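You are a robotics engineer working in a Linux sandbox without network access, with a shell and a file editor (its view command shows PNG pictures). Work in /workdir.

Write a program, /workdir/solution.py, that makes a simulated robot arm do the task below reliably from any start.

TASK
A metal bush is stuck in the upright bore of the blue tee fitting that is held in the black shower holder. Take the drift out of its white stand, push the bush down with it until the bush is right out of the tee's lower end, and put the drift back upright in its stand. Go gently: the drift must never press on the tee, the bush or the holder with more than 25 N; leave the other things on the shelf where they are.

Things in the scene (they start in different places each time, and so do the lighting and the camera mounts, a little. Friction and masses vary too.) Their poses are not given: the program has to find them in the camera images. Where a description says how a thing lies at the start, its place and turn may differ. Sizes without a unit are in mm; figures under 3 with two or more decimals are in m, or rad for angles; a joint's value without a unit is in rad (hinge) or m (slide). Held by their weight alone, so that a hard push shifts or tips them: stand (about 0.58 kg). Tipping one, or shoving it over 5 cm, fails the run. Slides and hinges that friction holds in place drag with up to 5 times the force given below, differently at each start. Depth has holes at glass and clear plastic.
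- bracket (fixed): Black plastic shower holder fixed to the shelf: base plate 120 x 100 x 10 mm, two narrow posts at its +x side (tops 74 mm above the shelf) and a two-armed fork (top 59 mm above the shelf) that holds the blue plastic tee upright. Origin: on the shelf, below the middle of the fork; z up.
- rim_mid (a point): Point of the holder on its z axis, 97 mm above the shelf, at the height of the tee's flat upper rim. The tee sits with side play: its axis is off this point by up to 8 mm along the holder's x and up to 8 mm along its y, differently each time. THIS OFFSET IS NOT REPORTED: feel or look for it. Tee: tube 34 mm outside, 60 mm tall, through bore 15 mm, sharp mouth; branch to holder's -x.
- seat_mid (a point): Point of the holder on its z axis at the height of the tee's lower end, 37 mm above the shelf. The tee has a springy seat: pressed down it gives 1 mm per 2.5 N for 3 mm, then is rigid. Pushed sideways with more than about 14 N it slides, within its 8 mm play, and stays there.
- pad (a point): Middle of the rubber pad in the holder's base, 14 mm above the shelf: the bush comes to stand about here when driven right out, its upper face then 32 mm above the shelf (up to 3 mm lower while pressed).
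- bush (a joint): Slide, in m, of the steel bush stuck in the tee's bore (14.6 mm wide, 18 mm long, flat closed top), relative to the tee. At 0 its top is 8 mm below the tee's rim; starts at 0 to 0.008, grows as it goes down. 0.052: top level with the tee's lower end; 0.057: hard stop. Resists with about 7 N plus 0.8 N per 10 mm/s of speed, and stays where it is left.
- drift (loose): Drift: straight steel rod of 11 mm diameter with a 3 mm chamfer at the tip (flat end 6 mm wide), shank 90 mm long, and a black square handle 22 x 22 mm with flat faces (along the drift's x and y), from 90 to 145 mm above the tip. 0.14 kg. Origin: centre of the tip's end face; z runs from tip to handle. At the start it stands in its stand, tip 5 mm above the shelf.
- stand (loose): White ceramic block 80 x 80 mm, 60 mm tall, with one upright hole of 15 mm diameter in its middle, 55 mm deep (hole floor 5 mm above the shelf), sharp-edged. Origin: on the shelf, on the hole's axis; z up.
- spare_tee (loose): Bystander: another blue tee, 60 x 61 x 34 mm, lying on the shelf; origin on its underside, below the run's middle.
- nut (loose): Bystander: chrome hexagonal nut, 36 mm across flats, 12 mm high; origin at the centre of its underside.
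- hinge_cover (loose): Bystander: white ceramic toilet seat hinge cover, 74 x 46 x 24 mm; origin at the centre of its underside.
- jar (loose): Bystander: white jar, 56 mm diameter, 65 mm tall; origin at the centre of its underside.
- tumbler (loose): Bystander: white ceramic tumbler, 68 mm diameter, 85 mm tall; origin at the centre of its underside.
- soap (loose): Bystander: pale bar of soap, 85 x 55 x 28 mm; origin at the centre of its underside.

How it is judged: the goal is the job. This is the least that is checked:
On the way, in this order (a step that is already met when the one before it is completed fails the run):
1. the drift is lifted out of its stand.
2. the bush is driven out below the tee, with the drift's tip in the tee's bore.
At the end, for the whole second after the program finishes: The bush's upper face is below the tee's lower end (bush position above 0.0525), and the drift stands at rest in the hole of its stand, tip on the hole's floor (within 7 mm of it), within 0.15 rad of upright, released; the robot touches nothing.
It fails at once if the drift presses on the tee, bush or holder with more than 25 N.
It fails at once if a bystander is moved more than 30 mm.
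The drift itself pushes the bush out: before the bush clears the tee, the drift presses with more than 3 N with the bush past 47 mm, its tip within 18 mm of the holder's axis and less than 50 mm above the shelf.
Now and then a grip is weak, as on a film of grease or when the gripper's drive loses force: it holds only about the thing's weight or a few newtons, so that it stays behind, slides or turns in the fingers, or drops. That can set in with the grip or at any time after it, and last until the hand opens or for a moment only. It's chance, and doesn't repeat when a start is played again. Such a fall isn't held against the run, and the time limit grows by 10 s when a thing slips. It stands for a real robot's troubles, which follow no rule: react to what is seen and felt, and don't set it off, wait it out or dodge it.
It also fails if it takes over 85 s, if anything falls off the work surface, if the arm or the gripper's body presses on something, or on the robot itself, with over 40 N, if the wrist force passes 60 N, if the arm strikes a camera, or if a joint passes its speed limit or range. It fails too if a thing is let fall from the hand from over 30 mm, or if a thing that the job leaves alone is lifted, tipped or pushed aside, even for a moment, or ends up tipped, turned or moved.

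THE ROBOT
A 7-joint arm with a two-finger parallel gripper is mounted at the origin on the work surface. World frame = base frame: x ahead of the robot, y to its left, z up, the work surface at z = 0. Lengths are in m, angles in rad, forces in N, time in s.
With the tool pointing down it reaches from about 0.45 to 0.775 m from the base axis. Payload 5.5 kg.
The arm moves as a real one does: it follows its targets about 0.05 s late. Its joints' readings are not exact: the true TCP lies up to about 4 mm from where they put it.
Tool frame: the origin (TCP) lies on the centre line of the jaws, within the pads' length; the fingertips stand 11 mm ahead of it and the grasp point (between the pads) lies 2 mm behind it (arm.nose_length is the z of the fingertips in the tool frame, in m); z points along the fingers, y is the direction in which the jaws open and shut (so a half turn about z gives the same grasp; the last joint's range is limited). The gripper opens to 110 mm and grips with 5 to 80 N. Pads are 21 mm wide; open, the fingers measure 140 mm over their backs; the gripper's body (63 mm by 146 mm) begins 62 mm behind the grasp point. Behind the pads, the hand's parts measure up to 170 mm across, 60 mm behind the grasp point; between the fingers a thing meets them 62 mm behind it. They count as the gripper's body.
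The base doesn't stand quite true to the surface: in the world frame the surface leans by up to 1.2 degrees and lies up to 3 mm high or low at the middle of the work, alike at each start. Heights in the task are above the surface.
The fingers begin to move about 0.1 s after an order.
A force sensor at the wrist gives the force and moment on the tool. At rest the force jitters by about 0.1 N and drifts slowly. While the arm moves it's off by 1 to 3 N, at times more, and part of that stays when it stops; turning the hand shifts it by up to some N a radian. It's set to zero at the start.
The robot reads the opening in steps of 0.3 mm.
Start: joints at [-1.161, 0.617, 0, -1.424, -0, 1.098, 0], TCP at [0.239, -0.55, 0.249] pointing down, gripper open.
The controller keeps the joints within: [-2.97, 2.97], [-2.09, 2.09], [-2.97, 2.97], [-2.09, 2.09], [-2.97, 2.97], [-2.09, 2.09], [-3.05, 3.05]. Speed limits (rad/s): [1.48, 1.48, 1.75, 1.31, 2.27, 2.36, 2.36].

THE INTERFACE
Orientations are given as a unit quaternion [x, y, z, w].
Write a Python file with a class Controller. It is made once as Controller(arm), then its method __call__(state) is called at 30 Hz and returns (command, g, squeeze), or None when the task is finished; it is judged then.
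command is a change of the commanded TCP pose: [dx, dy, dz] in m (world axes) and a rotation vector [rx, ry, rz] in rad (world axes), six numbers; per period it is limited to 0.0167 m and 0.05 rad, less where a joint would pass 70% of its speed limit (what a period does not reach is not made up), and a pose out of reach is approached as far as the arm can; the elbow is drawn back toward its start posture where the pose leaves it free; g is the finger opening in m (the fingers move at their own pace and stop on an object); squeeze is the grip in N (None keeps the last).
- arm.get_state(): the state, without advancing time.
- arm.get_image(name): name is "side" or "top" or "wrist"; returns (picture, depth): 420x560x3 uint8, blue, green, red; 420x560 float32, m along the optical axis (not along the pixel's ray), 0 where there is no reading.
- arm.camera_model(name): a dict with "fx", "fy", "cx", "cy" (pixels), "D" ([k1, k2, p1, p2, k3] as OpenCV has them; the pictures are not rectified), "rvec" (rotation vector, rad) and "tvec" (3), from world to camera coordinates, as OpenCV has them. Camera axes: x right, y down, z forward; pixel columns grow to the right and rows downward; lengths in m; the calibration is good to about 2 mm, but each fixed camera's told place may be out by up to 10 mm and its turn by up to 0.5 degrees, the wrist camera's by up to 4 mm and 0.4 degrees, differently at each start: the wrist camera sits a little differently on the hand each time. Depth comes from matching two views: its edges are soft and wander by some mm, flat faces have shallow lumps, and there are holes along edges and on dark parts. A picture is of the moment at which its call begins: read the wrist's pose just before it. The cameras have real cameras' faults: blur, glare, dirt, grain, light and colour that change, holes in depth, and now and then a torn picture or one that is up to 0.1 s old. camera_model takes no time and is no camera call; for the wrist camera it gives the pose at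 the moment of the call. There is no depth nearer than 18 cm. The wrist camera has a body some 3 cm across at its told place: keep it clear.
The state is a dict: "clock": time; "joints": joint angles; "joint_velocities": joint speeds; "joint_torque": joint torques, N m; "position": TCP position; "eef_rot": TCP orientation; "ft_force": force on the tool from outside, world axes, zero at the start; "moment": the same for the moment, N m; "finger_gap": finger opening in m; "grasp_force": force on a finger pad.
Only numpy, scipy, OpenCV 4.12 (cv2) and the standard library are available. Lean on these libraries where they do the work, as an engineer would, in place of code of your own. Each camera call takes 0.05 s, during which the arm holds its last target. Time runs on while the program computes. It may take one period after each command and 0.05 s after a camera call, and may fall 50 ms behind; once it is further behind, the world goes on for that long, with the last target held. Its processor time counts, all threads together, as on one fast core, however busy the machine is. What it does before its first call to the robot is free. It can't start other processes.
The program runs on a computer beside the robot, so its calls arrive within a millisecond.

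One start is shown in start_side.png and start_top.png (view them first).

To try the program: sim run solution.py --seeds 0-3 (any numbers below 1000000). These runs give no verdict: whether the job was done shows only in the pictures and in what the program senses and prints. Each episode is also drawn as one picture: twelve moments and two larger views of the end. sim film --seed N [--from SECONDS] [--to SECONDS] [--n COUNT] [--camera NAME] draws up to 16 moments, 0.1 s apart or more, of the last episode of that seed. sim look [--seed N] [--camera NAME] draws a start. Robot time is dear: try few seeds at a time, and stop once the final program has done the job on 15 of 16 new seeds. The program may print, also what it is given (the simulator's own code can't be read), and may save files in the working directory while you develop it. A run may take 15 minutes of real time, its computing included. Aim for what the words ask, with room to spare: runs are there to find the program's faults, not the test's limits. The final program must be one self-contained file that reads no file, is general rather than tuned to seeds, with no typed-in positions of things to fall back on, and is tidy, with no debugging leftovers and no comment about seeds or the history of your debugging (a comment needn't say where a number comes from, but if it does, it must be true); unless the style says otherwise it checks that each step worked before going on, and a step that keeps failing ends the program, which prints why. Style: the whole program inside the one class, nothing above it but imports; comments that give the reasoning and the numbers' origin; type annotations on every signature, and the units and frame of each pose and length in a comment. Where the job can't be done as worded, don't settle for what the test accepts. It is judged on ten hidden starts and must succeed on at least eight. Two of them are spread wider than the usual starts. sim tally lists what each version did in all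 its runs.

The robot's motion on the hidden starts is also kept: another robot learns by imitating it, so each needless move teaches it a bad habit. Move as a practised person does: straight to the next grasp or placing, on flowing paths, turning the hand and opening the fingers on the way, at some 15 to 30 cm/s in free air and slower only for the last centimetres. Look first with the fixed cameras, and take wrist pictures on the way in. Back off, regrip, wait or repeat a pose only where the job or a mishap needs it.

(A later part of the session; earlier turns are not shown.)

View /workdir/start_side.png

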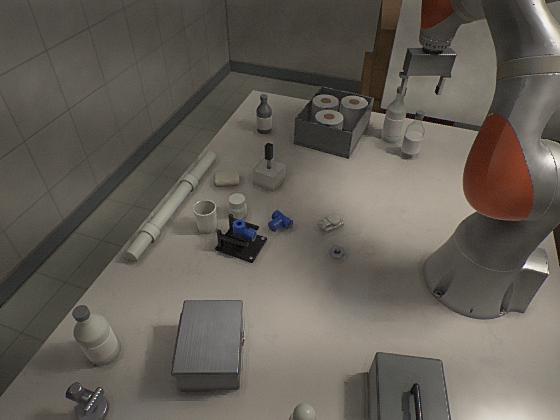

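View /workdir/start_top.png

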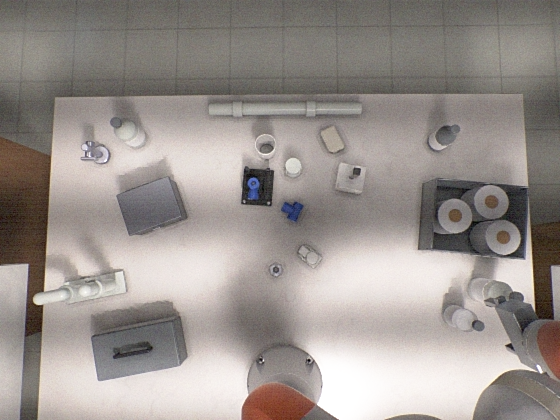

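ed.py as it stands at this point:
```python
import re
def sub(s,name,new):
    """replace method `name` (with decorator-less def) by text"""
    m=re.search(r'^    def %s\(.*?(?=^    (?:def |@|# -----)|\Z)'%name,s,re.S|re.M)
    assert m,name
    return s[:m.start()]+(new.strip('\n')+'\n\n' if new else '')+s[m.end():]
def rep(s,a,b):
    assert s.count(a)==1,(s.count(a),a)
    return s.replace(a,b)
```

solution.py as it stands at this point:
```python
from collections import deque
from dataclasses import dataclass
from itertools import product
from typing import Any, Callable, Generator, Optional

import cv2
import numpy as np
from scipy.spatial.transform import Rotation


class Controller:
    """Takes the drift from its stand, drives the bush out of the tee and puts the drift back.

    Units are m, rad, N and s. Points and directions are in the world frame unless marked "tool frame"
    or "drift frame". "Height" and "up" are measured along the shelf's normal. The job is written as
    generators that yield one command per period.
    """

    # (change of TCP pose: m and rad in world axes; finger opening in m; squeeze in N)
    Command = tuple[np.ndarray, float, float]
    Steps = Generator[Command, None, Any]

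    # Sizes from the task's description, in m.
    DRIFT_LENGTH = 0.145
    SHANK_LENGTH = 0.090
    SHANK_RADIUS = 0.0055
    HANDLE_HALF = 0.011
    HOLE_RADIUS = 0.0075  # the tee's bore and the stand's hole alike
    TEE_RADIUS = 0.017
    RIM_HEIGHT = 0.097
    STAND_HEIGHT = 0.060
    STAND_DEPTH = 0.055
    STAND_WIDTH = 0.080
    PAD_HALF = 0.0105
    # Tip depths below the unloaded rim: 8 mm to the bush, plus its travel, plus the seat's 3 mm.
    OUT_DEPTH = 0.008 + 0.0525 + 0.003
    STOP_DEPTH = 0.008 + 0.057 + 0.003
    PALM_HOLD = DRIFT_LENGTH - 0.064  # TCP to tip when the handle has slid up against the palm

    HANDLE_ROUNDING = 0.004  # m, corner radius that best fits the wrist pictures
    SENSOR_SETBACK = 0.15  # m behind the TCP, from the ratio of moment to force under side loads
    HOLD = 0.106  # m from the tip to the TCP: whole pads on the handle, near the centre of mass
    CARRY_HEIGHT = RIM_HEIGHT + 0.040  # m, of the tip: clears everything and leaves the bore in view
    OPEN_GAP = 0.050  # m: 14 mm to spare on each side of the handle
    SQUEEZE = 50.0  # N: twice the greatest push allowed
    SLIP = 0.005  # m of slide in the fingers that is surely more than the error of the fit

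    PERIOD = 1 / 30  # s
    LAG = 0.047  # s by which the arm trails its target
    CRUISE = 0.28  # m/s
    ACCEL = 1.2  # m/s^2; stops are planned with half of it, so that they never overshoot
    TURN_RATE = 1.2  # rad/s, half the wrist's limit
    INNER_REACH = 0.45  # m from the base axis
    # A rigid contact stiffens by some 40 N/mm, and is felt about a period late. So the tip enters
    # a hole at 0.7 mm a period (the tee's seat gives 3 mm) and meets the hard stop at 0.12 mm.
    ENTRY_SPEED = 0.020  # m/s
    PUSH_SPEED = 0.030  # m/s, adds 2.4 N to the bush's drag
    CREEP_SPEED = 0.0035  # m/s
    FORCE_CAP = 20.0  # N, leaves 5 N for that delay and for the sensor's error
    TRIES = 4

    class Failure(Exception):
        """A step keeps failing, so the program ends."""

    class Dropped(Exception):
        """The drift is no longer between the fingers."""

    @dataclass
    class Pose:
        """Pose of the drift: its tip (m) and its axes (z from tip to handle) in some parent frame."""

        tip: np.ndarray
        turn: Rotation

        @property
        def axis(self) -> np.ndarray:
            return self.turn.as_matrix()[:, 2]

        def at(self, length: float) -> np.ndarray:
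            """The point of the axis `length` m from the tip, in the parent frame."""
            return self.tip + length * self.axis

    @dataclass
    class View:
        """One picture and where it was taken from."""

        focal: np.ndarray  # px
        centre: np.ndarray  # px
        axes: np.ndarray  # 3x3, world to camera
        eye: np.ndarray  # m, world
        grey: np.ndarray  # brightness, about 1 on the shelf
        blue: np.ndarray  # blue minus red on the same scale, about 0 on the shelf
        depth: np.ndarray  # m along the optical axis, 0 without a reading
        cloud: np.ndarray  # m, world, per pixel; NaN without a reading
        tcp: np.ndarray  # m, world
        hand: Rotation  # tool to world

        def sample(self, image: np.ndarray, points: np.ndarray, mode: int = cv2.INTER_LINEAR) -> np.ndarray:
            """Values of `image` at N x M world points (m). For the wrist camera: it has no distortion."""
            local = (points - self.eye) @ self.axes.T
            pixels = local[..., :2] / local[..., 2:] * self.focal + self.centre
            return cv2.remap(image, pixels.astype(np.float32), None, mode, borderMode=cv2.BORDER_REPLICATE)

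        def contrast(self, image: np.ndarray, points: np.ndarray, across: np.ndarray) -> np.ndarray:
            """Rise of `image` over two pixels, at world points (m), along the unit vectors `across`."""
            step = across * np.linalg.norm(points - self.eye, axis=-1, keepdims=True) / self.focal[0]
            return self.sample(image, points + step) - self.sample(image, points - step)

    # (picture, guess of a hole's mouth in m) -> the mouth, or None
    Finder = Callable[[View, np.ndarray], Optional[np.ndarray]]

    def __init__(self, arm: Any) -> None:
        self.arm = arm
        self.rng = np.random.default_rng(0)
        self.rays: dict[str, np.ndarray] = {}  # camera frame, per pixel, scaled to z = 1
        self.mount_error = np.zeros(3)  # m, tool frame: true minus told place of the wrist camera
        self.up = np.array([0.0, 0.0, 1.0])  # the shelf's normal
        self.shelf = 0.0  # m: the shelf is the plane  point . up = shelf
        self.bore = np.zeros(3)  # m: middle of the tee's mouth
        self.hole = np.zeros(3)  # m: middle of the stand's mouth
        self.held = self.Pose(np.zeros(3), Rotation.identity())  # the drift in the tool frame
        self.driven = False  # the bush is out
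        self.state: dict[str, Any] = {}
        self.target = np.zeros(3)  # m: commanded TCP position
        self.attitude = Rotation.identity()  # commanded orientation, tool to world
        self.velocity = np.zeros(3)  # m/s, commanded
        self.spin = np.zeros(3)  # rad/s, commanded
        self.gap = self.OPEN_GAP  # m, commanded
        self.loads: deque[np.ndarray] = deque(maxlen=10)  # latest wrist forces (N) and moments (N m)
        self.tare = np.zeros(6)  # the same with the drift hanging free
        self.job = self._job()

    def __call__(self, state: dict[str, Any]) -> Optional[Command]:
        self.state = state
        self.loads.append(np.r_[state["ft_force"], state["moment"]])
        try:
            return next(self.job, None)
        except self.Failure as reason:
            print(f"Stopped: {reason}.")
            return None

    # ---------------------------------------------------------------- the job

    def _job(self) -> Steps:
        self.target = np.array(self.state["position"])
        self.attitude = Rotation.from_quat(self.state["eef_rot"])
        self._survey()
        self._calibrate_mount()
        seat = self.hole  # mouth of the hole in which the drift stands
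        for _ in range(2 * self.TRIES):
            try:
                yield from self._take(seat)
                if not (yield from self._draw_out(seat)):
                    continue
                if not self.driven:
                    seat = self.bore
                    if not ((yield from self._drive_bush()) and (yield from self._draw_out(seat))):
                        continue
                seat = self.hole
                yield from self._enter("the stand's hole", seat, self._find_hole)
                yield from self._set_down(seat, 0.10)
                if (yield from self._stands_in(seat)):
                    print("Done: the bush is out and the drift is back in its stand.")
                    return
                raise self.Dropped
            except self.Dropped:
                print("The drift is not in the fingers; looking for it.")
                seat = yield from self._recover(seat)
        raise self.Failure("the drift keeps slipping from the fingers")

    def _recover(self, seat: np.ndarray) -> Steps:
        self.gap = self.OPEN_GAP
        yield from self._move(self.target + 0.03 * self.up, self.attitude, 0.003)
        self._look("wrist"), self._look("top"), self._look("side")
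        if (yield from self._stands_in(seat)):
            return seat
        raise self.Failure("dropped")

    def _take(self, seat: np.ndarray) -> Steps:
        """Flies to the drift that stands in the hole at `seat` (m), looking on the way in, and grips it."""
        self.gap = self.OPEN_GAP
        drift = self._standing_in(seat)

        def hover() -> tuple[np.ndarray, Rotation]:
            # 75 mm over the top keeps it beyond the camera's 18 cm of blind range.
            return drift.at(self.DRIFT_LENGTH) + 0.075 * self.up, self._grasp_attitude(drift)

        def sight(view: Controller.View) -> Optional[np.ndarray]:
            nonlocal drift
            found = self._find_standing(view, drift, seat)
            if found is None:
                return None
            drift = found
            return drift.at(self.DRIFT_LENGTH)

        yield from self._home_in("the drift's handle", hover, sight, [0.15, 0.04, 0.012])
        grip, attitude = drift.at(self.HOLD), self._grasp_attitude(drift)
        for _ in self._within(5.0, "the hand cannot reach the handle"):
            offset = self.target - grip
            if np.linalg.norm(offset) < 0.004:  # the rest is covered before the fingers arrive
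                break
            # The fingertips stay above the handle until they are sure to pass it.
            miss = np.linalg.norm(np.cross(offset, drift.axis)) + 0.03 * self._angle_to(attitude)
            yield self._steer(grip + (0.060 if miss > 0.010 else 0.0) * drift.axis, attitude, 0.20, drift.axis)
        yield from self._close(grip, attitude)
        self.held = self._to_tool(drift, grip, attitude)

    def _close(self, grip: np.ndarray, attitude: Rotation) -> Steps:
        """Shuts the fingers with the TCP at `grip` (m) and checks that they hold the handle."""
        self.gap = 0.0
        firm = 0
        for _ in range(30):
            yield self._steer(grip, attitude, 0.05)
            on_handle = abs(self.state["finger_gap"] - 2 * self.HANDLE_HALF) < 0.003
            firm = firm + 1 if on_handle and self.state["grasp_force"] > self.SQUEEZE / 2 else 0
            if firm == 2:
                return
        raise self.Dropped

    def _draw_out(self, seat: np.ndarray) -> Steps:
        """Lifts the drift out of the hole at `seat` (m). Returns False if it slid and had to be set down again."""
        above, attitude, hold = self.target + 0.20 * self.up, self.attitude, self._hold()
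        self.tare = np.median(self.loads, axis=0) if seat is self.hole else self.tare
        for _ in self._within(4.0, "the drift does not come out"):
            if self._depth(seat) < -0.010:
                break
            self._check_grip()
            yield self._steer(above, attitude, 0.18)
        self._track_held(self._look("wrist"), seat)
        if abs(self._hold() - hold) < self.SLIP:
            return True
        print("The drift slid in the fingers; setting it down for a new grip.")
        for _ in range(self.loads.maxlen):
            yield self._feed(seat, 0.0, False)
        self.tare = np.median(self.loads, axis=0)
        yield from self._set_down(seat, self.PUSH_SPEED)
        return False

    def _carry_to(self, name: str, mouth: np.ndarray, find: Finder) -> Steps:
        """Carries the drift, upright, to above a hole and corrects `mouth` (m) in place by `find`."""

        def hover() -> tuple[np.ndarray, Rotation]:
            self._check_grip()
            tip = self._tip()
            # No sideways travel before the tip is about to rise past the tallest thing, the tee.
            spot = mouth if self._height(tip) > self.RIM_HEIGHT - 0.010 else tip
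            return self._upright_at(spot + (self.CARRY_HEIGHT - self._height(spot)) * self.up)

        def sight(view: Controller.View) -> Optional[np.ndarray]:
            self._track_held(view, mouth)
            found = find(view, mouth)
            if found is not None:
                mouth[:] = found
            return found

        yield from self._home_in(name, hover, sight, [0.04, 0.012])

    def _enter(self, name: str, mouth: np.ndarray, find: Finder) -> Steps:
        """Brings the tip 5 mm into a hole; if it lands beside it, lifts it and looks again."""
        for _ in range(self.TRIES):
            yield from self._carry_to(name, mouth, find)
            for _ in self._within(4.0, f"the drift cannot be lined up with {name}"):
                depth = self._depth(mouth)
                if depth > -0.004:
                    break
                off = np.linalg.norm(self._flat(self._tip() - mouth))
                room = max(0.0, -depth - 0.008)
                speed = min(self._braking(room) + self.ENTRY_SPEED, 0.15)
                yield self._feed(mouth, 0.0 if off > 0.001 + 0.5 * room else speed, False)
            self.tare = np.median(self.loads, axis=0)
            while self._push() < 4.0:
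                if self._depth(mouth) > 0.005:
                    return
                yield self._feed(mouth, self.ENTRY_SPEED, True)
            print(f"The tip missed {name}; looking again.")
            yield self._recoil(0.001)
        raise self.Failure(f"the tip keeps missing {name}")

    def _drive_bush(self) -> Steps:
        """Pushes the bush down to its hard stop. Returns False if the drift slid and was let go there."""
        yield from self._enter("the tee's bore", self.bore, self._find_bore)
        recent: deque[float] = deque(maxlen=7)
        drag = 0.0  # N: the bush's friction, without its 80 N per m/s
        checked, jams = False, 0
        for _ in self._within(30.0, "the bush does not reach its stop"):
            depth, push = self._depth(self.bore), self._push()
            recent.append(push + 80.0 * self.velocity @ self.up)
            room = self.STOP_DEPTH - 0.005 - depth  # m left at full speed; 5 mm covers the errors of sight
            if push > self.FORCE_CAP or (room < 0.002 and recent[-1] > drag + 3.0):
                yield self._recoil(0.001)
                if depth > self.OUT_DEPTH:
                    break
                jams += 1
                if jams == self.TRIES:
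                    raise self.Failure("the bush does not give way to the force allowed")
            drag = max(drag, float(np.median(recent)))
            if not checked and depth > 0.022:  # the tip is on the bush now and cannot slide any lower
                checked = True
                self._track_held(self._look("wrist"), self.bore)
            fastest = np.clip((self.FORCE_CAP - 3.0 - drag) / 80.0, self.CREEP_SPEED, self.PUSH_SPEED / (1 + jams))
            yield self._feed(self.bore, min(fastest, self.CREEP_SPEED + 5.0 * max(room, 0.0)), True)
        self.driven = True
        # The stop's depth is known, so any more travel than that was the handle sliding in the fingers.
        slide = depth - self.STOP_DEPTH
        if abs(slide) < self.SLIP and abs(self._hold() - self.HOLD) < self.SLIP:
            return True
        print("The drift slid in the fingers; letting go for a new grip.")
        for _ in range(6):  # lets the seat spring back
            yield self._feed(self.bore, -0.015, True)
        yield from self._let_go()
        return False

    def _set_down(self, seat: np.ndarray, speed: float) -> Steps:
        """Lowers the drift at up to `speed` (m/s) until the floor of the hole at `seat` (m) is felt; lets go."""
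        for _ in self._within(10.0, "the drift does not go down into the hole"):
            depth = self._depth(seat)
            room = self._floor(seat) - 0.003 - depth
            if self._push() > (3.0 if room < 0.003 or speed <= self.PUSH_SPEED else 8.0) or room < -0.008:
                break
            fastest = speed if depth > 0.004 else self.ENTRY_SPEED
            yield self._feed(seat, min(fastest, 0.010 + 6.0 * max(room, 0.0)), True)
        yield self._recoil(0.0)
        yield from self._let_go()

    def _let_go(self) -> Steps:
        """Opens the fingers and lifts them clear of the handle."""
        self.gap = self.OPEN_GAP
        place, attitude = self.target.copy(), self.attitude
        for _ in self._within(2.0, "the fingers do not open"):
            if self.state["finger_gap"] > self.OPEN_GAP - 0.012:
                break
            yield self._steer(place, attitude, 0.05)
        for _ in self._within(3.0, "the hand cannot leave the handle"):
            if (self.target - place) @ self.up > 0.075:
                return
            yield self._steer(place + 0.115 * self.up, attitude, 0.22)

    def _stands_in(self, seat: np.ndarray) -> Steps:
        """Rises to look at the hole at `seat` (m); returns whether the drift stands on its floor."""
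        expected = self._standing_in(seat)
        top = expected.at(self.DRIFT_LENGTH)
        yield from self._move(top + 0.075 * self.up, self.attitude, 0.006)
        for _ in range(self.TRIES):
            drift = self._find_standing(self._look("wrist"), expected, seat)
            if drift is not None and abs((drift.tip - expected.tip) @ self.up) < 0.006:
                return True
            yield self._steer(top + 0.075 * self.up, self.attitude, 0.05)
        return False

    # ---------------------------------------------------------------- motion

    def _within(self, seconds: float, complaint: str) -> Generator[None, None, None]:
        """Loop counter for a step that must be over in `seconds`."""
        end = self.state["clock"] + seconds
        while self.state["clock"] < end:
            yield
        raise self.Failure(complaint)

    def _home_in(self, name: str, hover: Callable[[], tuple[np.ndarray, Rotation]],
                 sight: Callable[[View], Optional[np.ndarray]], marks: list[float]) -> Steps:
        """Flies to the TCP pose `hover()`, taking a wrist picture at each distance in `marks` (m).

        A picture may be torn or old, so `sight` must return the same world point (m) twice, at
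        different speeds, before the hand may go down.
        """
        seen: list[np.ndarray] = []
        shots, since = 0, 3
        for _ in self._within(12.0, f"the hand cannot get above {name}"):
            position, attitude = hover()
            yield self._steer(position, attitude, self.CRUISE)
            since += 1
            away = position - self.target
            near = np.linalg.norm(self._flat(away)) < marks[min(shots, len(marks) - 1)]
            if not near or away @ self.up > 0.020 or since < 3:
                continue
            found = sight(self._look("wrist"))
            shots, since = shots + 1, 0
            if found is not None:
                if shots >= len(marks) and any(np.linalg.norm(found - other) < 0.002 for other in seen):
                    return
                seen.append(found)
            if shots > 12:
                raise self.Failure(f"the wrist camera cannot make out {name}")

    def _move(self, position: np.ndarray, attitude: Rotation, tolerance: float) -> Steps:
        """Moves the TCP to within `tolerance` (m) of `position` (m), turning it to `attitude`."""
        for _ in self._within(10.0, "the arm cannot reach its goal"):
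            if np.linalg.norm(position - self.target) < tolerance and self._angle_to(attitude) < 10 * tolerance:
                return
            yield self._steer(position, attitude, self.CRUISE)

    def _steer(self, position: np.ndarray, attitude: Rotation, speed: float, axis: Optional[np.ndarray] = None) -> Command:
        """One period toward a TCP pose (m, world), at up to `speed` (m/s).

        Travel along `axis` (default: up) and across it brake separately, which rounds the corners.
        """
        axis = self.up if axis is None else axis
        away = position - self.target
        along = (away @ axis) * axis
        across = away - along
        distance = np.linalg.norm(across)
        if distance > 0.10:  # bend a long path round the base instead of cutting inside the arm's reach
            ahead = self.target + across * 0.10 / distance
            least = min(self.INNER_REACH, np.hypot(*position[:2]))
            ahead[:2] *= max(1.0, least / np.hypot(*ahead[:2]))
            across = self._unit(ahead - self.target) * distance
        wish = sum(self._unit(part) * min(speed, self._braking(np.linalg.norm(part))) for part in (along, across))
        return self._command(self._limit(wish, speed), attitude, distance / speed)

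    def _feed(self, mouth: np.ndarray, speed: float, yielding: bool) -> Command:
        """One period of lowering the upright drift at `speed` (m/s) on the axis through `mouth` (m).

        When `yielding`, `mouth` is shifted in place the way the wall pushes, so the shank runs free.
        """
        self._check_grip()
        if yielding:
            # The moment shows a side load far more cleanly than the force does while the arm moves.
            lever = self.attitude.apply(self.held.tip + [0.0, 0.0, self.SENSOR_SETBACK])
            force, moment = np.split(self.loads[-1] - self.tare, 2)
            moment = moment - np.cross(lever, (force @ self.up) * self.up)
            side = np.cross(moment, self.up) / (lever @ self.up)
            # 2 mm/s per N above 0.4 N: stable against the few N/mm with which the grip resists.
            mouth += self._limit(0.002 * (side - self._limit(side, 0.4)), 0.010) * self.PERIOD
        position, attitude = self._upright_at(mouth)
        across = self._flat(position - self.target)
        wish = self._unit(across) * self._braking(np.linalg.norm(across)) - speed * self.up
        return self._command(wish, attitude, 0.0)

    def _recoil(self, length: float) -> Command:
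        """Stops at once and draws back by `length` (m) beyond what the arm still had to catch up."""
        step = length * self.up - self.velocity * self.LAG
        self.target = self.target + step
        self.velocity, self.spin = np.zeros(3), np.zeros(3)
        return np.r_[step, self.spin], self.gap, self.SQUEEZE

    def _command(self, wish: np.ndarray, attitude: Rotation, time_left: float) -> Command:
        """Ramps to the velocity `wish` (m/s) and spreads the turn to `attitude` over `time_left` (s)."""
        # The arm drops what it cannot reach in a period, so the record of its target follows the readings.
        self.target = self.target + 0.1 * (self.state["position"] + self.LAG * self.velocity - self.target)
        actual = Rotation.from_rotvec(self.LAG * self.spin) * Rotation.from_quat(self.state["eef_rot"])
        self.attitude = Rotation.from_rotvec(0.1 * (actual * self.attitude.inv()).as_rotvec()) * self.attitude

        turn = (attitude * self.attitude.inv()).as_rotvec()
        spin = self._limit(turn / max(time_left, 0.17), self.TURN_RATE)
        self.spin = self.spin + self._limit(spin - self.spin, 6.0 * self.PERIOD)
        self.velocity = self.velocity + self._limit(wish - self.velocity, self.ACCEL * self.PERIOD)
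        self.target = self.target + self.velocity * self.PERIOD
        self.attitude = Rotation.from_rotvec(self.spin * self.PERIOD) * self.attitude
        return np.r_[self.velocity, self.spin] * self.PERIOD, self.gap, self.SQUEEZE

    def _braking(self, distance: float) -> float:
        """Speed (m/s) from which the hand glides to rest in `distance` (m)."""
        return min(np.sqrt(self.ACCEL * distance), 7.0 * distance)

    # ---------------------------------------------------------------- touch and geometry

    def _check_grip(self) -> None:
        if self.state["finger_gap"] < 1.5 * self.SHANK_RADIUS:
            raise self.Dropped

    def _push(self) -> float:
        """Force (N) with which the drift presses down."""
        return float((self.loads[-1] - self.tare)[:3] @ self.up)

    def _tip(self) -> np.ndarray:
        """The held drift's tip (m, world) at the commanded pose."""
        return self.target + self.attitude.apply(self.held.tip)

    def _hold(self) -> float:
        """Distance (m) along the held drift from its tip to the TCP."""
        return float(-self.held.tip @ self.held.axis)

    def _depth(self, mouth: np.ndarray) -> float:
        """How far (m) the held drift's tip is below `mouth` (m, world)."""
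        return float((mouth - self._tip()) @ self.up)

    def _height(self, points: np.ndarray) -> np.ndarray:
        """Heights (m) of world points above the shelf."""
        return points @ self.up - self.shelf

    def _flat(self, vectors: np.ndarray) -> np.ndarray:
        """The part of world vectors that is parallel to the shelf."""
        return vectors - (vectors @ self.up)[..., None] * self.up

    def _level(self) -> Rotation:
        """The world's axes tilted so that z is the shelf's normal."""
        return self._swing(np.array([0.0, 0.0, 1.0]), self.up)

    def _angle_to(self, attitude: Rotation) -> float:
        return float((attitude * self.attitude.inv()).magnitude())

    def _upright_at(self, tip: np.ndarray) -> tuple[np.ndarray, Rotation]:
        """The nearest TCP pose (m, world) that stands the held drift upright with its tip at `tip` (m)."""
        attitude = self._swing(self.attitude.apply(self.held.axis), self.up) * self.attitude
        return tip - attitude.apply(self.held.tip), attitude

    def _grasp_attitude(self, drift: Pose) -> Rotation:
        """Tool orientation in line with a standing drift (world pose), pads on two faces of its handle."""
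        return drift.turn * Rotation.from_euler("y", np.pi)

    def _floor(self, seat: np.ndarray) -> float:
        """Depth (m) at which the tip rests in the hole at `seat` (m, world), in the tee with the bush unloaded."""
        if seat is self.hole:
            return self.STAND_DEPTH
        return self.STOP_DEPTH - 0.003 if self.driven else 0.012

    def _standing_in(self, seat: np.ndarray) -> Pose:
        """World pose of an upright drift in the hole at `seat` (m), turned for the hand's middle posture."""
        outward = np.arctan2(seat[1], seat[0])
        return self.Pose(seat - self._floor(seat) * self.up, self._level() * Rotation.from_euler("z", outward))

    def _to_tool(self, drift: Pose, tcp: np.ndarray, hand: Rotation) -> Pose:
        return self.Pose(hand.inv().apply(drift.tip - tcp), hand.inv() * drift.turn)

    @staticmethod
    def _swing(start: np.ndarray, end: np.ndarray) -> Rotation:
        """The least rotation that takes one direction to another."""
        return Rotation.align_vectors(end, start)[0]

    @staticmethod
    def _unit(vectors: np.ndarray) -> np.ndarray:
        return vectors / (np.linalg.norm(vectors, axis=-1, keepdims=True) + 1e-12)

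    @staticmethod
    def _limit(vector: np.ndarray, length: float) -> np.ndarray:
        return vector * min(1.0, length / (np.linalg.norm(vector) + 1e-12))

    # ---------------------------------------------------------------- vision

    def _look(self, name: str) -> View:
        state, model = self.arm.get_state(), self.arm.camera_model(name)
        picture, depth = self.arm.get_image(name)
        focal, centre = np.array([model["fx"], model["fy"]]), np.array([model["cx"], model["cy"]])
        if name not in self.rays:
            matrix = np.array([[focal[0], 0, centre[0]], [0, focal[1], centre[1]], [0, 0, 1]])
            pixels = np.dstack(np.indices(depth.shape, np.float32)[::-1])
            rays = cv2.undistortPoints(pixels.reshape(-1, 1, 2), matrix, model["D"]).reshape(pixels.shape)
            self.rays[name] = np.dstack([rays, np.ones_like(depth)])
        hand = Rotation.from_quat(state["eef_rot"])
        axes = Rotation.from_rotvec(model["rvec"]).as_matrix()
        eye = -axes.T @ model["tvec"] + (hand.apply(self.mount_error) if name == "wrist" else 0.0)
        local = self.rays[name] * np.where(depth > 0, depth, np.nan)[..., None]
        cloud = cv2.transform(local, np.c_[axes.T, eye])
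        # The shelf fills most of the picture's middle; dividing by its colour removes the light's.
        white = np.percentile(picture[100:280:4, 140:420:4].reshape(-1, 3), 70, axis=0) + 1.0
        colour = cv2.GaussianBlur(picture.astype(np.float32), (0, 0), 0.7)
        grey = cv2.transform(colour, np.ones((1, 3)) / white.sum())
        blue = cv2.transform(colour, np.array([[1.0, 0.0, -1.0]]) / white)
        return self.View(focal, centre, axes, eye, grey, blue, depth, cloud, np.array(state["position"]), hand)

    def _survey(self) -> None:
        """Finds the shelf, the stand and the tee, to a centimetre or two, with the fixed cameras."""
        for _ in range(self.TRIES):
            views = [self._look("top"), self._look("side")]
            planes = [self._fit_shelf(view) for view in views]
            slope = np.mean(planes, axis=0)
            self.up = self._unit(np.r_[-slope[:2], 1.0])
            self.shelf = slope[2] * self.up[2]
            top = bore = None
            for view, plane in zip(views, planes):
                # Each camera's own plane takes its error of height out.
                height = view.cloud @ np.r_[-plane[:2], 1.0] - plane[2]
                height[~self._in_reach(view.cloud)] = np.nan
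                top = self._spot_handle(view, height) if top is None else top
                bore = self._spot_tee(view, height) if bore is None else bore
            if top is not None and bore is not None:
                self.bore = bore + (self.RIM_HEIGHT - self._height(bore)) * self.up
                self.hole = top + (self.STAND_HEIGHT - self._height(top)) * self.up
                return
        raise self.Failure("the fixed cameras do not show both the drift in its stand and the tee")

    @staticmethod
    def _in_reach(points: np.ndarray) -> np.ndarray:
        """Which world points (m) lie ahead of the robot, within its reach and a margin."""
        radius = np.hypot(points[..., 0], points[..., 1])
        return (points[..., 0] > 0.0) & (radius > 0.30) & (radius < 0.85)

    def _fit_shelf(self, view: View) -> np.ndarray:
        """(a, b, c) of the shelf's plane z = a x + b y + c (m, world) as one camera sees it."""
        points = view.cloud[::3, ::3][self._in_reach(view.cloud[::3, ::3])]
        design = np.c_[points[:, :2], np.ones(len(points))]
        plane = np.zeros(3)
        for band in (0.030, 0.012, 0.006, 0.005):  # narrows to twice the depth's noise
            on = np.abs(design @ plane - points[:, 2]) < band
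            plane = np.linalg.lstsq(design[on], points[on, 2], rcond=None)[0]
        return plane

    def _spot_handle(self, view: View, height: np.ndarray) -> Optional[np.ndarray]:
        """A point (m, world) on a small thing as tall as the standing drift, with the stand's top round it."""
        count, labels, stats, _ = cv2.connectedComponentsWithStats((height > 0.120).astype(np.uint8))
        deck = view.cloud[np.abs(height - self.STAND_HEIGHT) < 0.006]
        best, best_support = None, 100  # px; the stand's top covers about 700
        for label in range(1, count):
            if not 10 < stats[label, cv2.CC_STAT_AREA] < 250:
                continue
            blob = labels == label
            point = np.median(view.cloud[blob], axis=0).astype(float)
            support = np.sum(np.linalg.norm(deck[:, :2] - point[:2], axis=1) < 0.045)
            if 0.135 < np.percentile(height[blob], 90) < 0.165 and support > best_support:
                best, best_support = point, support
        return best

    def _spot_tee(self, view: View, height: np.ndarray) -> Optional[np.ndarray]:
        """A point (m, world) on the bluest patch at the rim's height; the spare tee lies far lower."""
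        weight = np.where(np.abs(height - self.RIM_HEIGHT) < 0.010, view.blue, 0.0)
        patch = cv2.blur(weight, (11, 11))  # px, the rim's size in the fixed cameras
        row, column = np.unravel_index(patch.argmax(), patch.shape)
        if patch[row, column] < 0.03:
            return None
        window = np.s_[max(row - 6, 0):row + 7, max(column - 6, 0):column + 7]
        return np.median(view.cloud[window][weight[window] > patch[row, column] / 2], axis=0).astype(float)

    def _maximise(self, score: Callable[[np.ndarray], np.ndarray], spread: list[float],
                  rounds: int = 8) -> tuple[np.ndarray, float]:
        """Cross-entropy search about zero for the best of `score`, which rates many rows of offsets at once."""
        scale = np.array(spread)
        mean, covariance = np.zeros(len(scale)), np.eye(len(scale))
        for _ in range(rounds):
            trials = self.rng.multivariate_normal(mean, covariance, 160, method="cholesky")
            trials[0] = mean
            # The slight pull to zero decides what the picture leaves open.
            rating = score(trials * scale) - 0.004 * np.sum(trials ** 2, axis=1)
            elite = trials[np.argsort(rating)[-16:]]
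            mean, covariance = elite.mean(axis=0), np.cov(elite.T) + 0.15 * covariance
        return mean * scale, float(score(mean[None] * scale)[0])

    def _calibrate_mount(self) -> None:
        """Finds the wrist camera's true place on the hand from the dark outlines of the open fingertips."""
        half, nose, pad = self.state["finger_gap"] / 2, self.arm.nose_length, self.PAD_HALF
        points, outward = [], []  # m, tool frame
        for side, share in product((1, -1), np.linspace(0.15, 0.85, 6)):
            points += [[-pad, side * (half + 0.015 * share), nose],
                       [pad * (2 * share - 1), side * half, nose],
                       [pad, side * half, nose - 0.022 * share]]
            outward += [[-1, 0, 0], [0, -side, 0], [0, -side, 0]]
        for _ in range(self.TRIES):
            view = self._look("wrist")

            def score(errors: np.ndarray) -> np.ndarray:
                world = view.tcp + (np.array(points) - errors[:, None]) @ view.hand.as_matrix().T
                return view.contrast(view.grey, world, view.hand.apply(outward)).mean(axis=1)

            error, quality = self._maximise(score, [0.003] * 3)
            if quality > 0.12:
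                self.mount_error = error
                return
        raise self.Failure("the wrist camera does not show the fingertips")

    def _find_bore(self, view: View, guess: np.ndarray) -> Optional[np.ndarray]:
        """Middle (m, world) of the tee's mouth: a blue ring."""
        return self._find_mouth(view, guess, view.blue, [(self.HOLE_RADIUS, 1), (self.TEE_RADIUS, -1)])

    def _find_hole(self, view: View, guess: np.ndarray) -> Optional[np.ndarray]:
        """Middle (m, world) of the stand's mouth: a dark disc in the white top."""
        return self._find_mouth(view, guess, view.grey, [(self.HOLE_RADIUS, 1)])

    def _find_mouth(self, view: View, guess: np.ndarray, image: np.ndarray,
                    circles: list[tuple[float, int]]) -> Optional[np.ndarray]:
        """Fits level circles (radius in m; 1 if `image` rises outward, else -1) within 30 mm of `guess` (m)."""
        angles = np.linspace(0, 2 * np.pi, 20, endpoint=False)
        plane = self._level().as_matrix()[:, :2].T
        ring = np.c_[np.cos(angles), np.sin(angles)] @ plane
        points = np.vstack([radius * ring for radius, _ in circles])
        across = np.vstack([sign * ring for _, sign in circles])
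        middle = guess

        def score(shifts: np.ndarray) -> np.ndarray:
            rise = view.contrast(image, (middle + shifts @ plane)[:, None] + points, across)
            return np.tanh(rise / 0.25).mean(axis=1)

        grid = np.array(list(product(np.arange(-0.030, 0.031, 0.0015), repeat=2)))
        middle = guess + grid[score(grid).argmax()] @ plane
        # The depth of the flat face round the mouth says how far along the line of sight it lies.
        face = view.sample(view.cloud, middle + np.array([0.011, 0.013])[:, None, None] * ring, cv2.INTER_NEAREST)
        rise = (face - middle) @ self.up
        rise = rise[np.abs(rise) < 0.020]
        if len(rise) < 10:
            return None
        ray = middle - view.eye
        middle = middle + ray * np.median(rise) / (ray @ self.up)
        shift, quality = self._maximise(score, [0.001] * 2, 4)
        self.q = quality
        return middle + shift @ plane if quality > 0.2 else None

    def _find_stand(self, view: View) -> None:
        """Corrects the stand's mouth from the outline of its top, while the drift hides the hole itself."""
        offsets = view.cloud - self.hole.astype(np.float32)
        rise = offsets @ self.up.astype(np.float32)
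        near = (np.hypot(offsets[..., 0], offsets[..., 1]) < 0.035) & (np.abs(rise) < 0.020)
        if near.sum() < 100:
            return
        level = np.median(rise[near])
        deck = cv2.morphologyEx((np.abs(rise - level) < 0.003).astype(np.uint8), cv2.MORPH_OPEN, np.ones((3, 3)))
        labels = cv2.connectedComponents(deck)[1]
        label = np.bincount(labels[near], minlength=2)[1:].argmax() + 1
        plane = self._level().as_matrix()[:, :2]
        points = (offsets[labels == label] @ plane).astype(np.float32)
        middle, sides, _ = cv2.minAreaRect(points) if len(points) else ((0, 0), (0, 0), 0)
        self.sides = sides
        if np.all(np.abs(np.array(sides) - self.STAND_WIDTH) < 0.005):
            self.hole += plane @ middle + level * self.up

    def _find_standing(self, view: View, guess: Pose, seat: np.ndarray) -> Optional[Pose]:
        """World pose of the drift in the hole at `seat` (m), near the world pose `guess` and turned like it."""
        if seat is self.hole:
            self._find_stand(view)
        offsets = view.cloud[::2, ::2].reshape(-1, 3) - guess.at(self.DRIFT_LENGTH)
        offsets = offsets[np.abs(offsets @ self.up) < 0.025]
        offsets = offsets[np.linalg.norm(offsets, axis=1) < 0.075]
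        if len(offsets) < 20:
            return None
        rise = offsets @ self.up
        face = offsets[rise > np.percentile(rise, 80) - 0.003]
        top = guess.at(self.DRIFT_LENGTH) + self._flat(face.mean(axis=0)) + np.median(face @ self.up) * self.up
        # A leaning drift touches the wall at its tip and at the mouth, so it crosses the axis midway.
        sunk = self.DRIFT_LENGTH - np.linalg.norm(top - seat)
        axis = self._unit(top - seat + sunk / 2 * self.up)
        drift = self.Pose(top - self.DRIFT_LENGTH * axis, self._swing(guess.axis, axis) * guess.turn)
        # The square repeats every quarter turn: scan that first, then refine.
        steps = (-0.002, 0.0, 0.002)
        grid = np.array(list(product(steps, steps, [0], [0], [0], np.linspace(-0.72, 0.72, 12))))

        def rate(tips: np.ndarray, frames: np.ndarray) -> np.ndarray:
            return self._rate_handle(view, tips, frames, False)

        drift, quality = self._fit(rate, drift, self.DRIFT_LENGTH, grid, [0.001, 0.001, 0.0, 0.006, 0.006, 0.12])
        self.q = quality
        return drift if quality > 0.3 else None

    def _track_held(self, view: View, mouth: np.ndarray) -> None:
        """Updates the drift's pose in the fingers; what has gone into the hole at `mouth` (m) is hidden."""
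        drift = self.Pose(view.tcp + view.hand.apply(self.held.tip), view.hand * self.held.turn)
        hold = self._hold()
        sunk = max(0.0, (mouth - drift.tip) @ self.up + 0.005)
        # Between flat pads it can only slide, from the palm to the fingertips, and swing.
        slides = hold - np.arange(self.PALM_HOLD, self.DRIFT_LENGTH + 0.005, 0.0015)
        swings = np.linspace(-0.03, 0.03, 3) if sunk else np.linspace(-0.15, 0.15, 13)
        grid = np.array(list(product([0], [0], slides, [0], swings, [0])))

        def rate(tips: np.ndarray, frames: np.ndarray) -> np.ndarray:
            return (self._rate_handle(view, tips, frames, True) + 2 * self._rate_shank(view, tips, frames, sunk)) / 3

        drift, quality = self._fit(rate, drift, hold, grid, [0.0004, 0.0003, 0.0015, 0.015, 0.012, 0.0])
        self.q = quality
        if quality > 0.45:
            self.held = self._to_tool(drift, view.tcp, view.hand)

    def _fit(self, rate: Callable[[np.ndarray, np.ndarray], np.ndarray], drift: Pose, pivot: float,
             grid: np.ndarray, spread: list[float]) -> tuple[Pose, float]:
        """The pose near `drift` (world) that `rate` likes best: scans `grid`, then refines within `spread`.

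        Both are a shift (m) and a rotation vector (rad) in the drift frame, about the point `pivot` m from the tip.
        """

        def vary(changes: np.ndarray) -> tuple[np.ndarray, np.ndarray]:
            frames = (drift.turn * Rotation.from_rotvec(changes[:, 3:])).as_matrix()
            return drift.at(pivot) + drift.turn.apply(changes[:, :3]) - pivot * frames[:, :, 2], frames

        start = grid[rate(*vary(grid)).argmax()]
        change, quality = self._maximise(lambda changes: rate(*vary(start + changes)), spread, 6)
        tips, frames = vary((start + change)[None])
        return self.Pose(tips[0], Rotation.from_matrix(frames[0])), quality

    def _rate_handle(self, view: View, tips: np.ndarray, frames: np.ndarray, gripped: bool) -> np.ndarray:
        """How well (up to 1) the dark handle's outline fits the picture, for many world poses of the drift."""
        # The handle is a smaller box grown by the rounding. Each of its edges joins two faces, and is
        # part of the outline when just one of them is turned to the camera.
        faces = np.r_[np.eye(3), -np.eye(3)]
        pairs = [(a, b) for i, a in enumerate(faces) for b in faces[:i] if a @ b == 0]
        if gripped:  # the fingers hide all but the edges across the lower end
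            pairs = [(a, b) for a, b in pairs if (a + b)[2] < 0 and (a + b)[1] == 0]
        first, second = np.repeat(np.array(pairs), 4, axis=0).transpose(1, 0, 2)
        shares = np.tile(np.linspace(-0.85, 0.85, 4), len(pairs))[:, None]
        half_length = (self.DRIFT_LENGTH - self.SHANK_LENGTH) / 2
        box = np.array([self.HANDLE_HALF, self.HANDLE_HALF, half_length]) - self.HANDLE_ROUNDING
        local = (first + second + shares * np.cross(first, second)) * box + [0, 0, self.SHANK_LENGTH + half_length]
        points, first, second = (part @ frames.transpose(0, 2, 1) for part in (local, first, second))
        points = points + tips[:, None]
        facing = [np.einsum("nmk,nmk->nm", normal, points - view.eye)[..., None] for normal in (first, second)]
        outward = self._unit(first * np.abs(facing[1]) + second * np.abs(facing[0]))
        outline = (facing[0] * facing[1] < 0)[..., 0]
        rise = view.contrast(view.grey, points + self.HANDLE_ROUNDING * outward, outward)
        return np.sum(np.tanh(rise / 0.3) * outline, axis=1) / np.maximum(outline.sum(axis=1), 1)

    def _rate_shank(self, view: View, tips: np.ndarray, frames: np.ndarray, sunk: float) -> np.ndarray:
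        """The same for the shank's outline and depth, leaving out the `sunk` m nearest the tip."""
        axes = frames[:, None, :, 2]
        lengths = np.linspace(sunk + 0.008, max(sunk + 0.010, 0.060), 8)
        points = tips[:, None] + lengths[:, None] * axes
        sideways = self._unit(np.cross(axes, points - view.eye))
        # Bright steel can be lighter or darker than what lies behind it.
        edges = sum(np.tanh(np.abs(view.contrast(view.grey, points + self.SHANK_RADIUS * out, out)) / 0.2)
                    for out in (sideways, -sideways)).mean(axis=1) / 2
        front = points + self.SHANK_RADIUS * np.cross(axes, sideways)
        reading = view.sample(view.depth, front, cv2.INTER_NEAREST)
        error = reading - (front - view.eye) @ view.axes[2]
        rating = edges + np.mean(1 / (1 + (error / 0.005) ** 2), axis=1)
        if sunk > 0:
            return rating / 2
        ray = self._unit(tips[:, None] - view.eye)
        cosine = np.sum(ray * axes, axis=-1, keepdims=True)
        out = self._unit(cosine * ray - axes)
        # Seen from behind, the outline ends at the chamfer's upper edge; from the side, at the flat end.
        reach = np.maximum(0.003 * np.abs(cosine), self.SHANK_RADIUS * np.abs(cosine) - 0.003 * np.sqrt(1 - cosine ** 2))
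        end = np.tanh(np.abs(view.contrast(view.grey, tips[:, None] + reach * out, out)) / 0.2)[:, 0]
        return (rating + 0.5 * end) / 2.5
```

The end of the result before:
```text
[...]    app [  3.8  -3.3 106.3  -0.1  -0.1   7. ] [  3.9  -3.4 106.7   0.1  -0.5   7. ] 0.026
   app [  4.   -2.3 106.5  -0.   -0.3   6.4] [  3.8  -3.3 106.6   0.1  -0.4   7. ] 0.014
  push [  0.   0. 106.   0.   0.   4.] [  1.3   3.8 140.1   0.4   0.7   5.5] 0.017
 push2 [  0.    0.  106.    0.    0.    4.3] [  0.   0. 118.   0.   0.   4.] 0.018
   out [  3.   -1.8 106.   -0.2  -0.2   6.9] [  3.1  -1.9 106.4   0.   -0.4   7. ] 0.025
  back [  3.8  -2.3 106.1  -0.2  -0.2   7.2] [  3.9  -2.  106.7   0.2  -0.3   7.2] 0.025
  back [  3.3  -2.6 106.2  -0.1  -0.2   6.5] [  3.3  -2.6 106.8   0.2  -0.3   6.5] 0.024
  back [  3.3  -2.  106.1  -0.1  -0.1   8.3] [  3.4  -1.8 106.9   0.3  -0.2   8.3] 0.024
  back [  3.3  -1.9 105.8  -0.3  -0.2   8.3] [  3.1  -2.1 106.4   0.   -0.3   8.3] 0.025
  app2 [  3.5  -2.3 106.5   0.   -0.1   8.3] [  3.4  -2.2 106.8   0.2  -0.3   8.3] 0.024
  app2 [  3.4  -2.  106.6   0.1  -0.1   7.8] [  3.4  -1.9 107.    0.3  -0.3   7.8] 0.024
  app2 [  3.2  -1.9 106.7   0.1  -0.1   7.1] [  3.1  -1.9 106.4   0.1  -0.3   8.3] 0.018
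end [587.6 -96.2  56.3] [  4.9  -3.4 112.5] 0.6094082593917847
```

```bash
cd /workdir; cat > e2.py <<'E'
from ed import *
s=open('solution.py').read()
s=sub(s,'_rate_shank','''
    def _rate_shank(self, view: View, tips: np.ndarray, frames: np.ndarray, mouth: np.ndarray) -> np.ndarray:
        """The same for the shank's outline and depth, as far as it is above `mouth` (m, world)."""
        axes = frames[:, None, :, 2]
        sunk = np.maximum((mouth - tips) @ self.up, 0.0)
        lengths = np.linspace(sunk + 0.008, np.maximum(sunk + 0.015, 0.060), 8, axis=1)
        points = tips[:, None] + lengths[..., None] * axes
        sideways = self._unit(np.cross(axes, points - view.eye))
        # Bright steel can be lighter or darker than what lies behind it.
        edges = sum(np.tanh(np.abs(view.contrast(view.grey, points + self.SHANK_RADIUS * out, out)) / 0.2)
                    for out in (sideways, -sideways)).mean(axis=1) / 2
        front = points + self.SHANK_RADIUS * np.cross(axes, sideways)
        error = view.sample(view.depth, front, cv2.INTER_NEAREST) - (front - view.eye) @ view.axes[2]
        rating = (edges + np.mean(1 / (1 + (error / 0.005) ** 2), axis=1)) / 2
        # Seen from behind, the outline ends at the top of the 3 mm chamfer; from the side, at the flat end.
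        ray = self._unit(tips[:, None] - view.eye)
        cosine = np.sum(ray * axes, axis=-1, keepdims=True)
        out = self._unit(cosine * ray - axes)
        reach = np.maximum(0.003 * abs(cosine), self.SHANK_RADIUS * abs(cosine) - 0.003 * np.sqrt(1 - cosine ** 2))
        end = np.tanh(np.abs(view.contrast(view.grey, tips[:, None] + reach * out, out)) / 0.2)[:, 0]
        return np.where(sunk > 0, rating, 0.8 * rating + 0.2 * end)
''')
s=rep(s,"        sunk = max(0.0, (mouth - drift.tip) @ self.up + 0.005)\n","")
s=rep(s,"3) if sunk else","3) if self._depth(mouth) > 0 else")
s=rep(s,"frames, sunk)) / 3","frames, mouth)) / 3")
open('solution.py','w').write(s.rstrip()+'\n')
E
python3 e2.py
cat > devtail.py <<'E'

import pickle as _pk, time as _tm, sys as _sys
np.set_printoptions(suppress=True,linewidth=200,precision=1)
_Base=Controller
class _Arm:
    def __init__(s,arm,c): s.a=arm;s.c=c;s.nose_length=arm.nose_length
    def get_state(s): s.st=s.a.get_state();return s.st
    def camera_model(s,n): s.m=s.a.camera_model(n);return s.m
    def get_image(s,n):
        im,dp=s.a.get_image(n);s.c.pics.append((n+':'+s.c.where(),s.st,s.m,im,dp));return im,dp
class Controller(_Base):
    def __init__(s,arm):
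        s.pics=[];s.log=[];s.last='';s.ev=[];super().__init__(_Arm(arm,s));s.raw=arm;s.q=0
    def where(s):
        g=s.job;n=[]
        while g is not None and hasattr(g,'gi_code'): n.append(g.gi_code.co_name);g=g.gi_yieldfrom
        return '/'.join(n[1:])
    def note(s,*a): s.ev.append('%.2f '%s.state['clock']+' '.join(str(x) for x in a))
    def _track_held(s,v,*a):
        r=super()._track_held(v,*a);s.note('held',s.held.tip*1e3,'hold %.1f q %.2f'%(s._hold()*1e3,s.q));return r
    def _find_mouth(s,*a):
        r=super()._find_mouth(*a);s.note('mouth',r is not None and r*1e3,'q %.2f'%s.q);return r
    def _find_standing(s,*a):
        r=super()._find_standing(*a);s.note('standing',r and(r.at(.145)*1e3,(r.axis-s.up)*1e3,round(float(np.degrees(r.turn.as_euler('zyx')[0])))),s.hole*1e3,'q %.2f'%s.q);return r
    def _fit(s,*a):
        r=super()._fit(*a);s.q=r[1];return r
    def _maximise(s,*a):
        r=super()._maximise(*a);s.q=r[1];return r
    def _recoil(s,l):
        s.note('recoil push %.1f depth bore %.1f hole %.1f'%(s._push(),s._depth(s.bore)*1e3,s._depth(s.hole)*1e3));return super()._recoil(l)
    def tamper(s,c): return c
    def __call__(s,st):
        try: c=super().__call__(st)
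        except Exception:
            import traceback;traceback.print_exc(file=_sys.stdout);c=None
        w=s.where()
        if w!=s.last: s.note('>',w);s.last=w
        s.log.append((w,st,s.target.copy(),s._push(),s._depth(s.bore),s._depth(s.hole),c))
        if c is None or len(s.log)%150==0:
            if not hasattr(s,'fn'): s.fn='data/run_%03d_%03d.pkl'%(abs(s.pics[0][2]['tvec'][0])*1e5%1000,abs(s.pics[0][2]['tvec'][1])*1e5%1000)
        if c is None:
            P=[l[3] for l in s.log if l[0]=='_drive_bush']
            print(s.fn,'push median %.1f max %.1f'%(np.median(P),max(P)) if P else '','pics',len(s.pics))
            if VERBOSE: print('\n'.join(s.ev))
            else: print('; '.join(e for e in s.ev if 'recoil' in e))
            _pk.dump((s.log,s.pics,s.ev,dict(up=s.up,shelf=s.shelf,mount_error=s.mount_error,bore=s.bore,hole=s.hole)),open(s.fn,'wb'))
            return None
        return s.tamper(c)
E
cat > mk.sh <<'E'
#!/bin/bash
# mk.sh verbose [extra]
(cat solution.py; echo "VERBOSE=$1"; cat devtail.py; [ -n "$2" ] && cat $2) | sed 's/Controller\.View/"View"/' > dev.py
E
chmod +x mk.sh; ./mk.sh 1; sim run dev.py --seeds 0-3
```

```text
seed 0: ran (17.18 s)
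  peaks (forces smoothed over 0.04 s; joint_speed as a share of its limit): {'wrist_N': 11.9, 'joint_speed': 0.36}
  printed:
    Done: the bush is out and the drift is back in its stand.
    data/run_588_895.pkl push median 10.2 max 14.8 pics 15
    0.00 > _take/_home_in
    1.78 standing (array([590.7, -97.8, 146.8]), array([ 0.4, -8. , -0.2]), 20) [588.6 -97.4  56.9] q 0.51
    2.23 standing (array([590.8, -93.8, 146.1]), array([35.2, 33.4, -1. ]), 14) [586.7 -97.3  56.2] q 0.60
    2.48 standing (array([590.8, -94.7, 146.2]), array([28.9, 33.5, -0.8]), 10) [587.1 -98.   56.3] q 0.69
    2.48 > _take
    3.30 > _take/_close
    3.57 > _draw_out
    4.00 held [ -0.1   0.5 110.2] hold 110.2 q 0.76
    4.00 > _drive_bush/_enter/_carry_to/_home_in
    5.12 held [ -0.7   0.6 111.3] hold 111.3 q 0.86
    5.12 mouth [650.6 162.7  96.8] q 0.71
    5.33 held [ -0.8   0.5 110.8] hold 110.8 q 0.69
    5.33 mouth [650.4 162.6  96.8] q 0.74
    5.33 > _drive_bush/_enter
    6.45 > _drive_bush
    7.02 held [ -1.6  -0.  110.4] hold 110.5 q 0.48
    10.50 recoil push 14.8 depth bore 69.5 hole 32.9
    10.53 > _draw_out
    11.03 held [ -0.8   0.2 110.3] hold 110.3 q 0.56
    11.03 > _enter/_carry_to/_home_in
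    12.05 held [ -0.6   1.  110.8] hold 110.8 q 0.83
    12.05 mouth False q 0.83
    12.27 held [ -0.4   0.8 110.9] hold 110.9 q 0.83
    12.27 mouth [586.9 -96.   56.3] q 0.84
    12.42 held [ -1.    0.6 110.6] hold 110.6 q 0.84
    12.42 mouth [586.9 -95.7  56.3] q 0.87
    12.42 > _enter
    13.77 > _set_down
    14.93 recoil push 5.1 depth bore 93.5 hole 56.9
    14.97 > _set_down/_let_go
    15.60 > _stands_in/_move
    15.83 standing (array([595.6, -97.3, 145.9]), array([62.8,  6.5, -2.7]), 10) [587.  -96.2  56.2] q 0.75
    15.83 > 
seed 1: ran (19.27 s)
  peaks (forces smoothed over 0.04 s; joint_speed as a share of its limit): {'wrist_N': 14.31, 'joint_speed': 0.59}
  printed:
    Done: the bush is out and the drift is back in its stand.
    data/run_345_573.pkl push median 12.3 max 16.8 pics 16
    0.00 > _take/_home_in
    2.98 standing (array([442.7, 294.8, 153.4]), array([ 13.7, -43.4,  -2. ]), 26) [439.7 303.8  63.9] q 0.37
    3.37 standing (array([440.2, 296.8, 153.7]), array([  2.9, -47.1,  -2.1]), -2) [440.2 304.   63.9] q 0.60
    3.58 standing (array([440.4, 301.6, 154.2]), array([ 12.4, -36.3,  -1.6]), -2) [439.5 303.4  64. ] q 0.65
    3.73 standing (array([440.3, 299.1, 154. ]), array([  2.5, -35.8,  -1.4]), -5) [440.3 303.7  64. ] q 0.69
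    3.88 standing (array([440.4, 296.2, 154.2]), array([  7.1, -37.6,  -1.5]), -3) [439.9 303.5  64.1] q 0.70
    3.88 > _take
    4.70 > _take/_close
    4.97 > _draw_out
    5.40 held [ -2.4  -0.1 110.8] hold 110.8 q 0.72
    5.40 > _drive_bush/_enter/_carry_to/_home_in
    6.95 held [ -1.9  -0.3 108.3] hold 108.4 q 0.81
    6.95 mouth [492.7 -95.1  93.3] q 0.81
    7.20 held [ -2.1   0.1 108.2] hold 108.2 q 0.73
    7.20 mouth [493.1 -94.6  93.6] q 0.80
    7.20 > _drive_bush/_enter
    8.32 > _drive_bush
    8.88 held [ -3.   -0.3 108.8] hold 108.8 q 0.51
    12.40 recoil push 16.8 depth bore 69.7 hole 31.9
    12.43 > _draw_out
    12.93 held [ -2.2  -0.  107. ] hold 107.0 q 0.55
    12.93 > _enter/_carry_to/_home_in
    14.42 held [ -2.4   0.3 106.3] hold 106.3 q 0.77
    14.42 mouth [439.4 303.7  64.1] q 0.81
    14.63 held [ -2.    0.5 107.2] hold 107.2 q 0.82
    14.63 mouth [439.5 303.2  64.3] q 0.78
    14.63 > _enter
    15.98 > _set_down
    17.02 recoil push 4.9 depth bore 93.3 hole 55.6
    17.05 > _set_down/_let_go
    17.68 > _stands_in/_move
    17.92 standing (array([437.5, 303.4, 154.4]), array([-7.5, 17.4,  0.2]), -2) [439.6 303.1  64.2] q 0.71
    17.92 > 
seed 2: ran (16.73 s)
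  peaks (forces smoothed over 0.04 s; joint_speed as a share of its limit): {'wrist_N': 13.32, 'joint_speed': 0.41}
  printed:
    Done: the bush is out and the drift is back in its stand.
    data/run_812_134.pkl push median 12.4 max 15.8 pics 14
    0.00 > _take/_home_in
    1.55 standing (array([ 584.2, -183.3,  145.2]), array([ 13. , -17.5,  -0.6]), -34) [ 581.9 -181.6   55.2] q 0.87
    2.00 standing (array([ 587.2, -187.7,  144.9]), array([ 50.3, -41.1,  -3.1]), -33) [ 580.8 -180.8   55.6] q 0.72
    2.22 standing (array([ 587. , -187.3,  145.4]), array([ 56.1, -45.5,  -3.7]), -32) [ 580.2 -180.4   55.9] q 0.76
    2.22 > _take
    3.03 > _take/_close
    3.30 > _draw_out
    3.73 held [ -3.7  -1.1 110. ] hold 110.0 q 0.77
    3.73 > _drive_bush/_enter/_carry_to/_home_in
    4.92 held [ -3.8  -1.  108.2] hold 108.3 q 0.65
    4.92 mouth [563.1 103.7  97.3] q 0.58
    5.13 held [ -3.7  -1.4 107.6] hold 107.7 q 0.64
    5.13 mouth [562.9 103.5  97.3] q 0.48
    5.13 > _drive_bush/_enter
    6.25 > _drive_bush
    6.82 held [ -4.3  -1.  107.6] hold 107.7 q 0.58
    10.23 recoil push 15.8 depth bore 69.3 hole 33.4
    10.27 > _draw_out
    10.77 held [ -3.8  -1.2 107.4] hold 107.5 q 0.56
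    10.77 > _enter/_carry_to/_home_in
    11.82 held [ -3.4  -0.7 106.6] hold 106.7 q 0.81
    11.82 mouth [ 579.9 -181.7   55.8] q 0.82
    12.03 held [ -3.8  -0.6 106.5] hold 106.5 q 0.81
    12.03 mouth [ 580.4 -181.3   56.4] q 0.85
    12.03 > _enter
    13.38 > _set_down
    14.48 recoil push 9.5 depth bore 91.6 hole 56.2
    14.52 > _set_down/_let_go
    15.15 > _stands_in/_move
    15.38 standing (array([ 587.8, -179.7,  145.6]), array([60.2, 20.1, -1.9]), -33) [ 580.9 -181.    55.9] q 0.77
    15.38 > 
seed 3: ran (17.28 s)
  peaks (forces smoothed over 0.04 s; joint_speed as a share of its limit): {'wrist_N': 14.04, 'joint_speed': 0.48}
  printed:
    Done: the bush is out and the drift is back in its stand.
    data/run_638_529.pkl push median 12.5 max 16.6 pics 15
    0.00 > _take/_home_in
    2.32 standing (array([541.5, 114.2, 150.6]), array([ 54.9, -43.8,  -3.4]), -11) [534.  117.8  60.9] q 0.91
    2.80 standing (array([541.1, 112.7, 150.5]), array([ 54.9, -36.2,  -3. ]), -13) [533.8 117.6  61.2] q 0.66
    3.02 standing (array([543.2, 116.7, 150.7]), array([ 53.1, -36.9,  -2.9]), -8) [534.7 117.4  61.4] q 0.66
    3.17 standing (array([541.3, 113. , 151.1]), array([ 40.4, -21.6,  -1.6]), -12) [535.7 117.   61.3] q 0.74
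    3.17 > _take
    3.98 > _take/_close
    4.25 > _draw_out
    4.68 held [  0.6   0.4 107.1] hold 107.1 q 0.68
    4.68 > _drive_bush/_enter/_carry_to/_home_in
    6.00 held [  0.8  -0.2 106.7] hold 106.7 q 0.85
    6.00 mouth [ 592.9 -188.3   91.3] q 0.60
    6.15 held [  0.5  -0.1 106.4] hold 106.4 q 0.82
    6.15 mouth [ 593.1 -188.    92.2] q 0.64
    6.15 > _drive_bush/_enter
    7.33 > _drive_bush
    7.90 held [  0.3  -0.2 106.1] hold 106.1 q 0.51
    10.82 recoil push 16.6 depth bore 67.5 hole 33.2
    10.85 > _draw_out
    11.35 held [  0.3   0.2 106. ] hold 106.0 q 0.56
    11.35 > _enter/_carry_to/_home_in
    12.50 held [  0.8   1.  105.9] hold 105.9 q 0.66
    12.50 mouth [534.3 117.9  61.6] q 0.89
    12.72 held [  0.6   0.2 105.8] hold 105.8 q 0.83
    12.72 mouth [534.1 117.7  61.2] q 0.87
    12.72 > _enter
    14.10 > _set_down
    15.03 recoil push 8.9 depth bore 89.0 hole 54.6
    15.07 > _set_down/_let_go
    15.70 > _stands_in/_move
    15.93 standing (array([531.4, 118.7, 150.9]), array([-7.8, 13. ,  0.1]), -13) [533.7 117.5  61. ] q 0.69
    15.93 > 
seed 0 drawn, picture: /workdir/pics/film_16_0.png
seed 1 drawn, picture: /workdir/pics/film_16_1.png
seed 2 drawn, picture: /workdir/pics/film_16_2.png
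seed 3 drawn, picture: /workdir/pics/film_16_3.png
4 run
```

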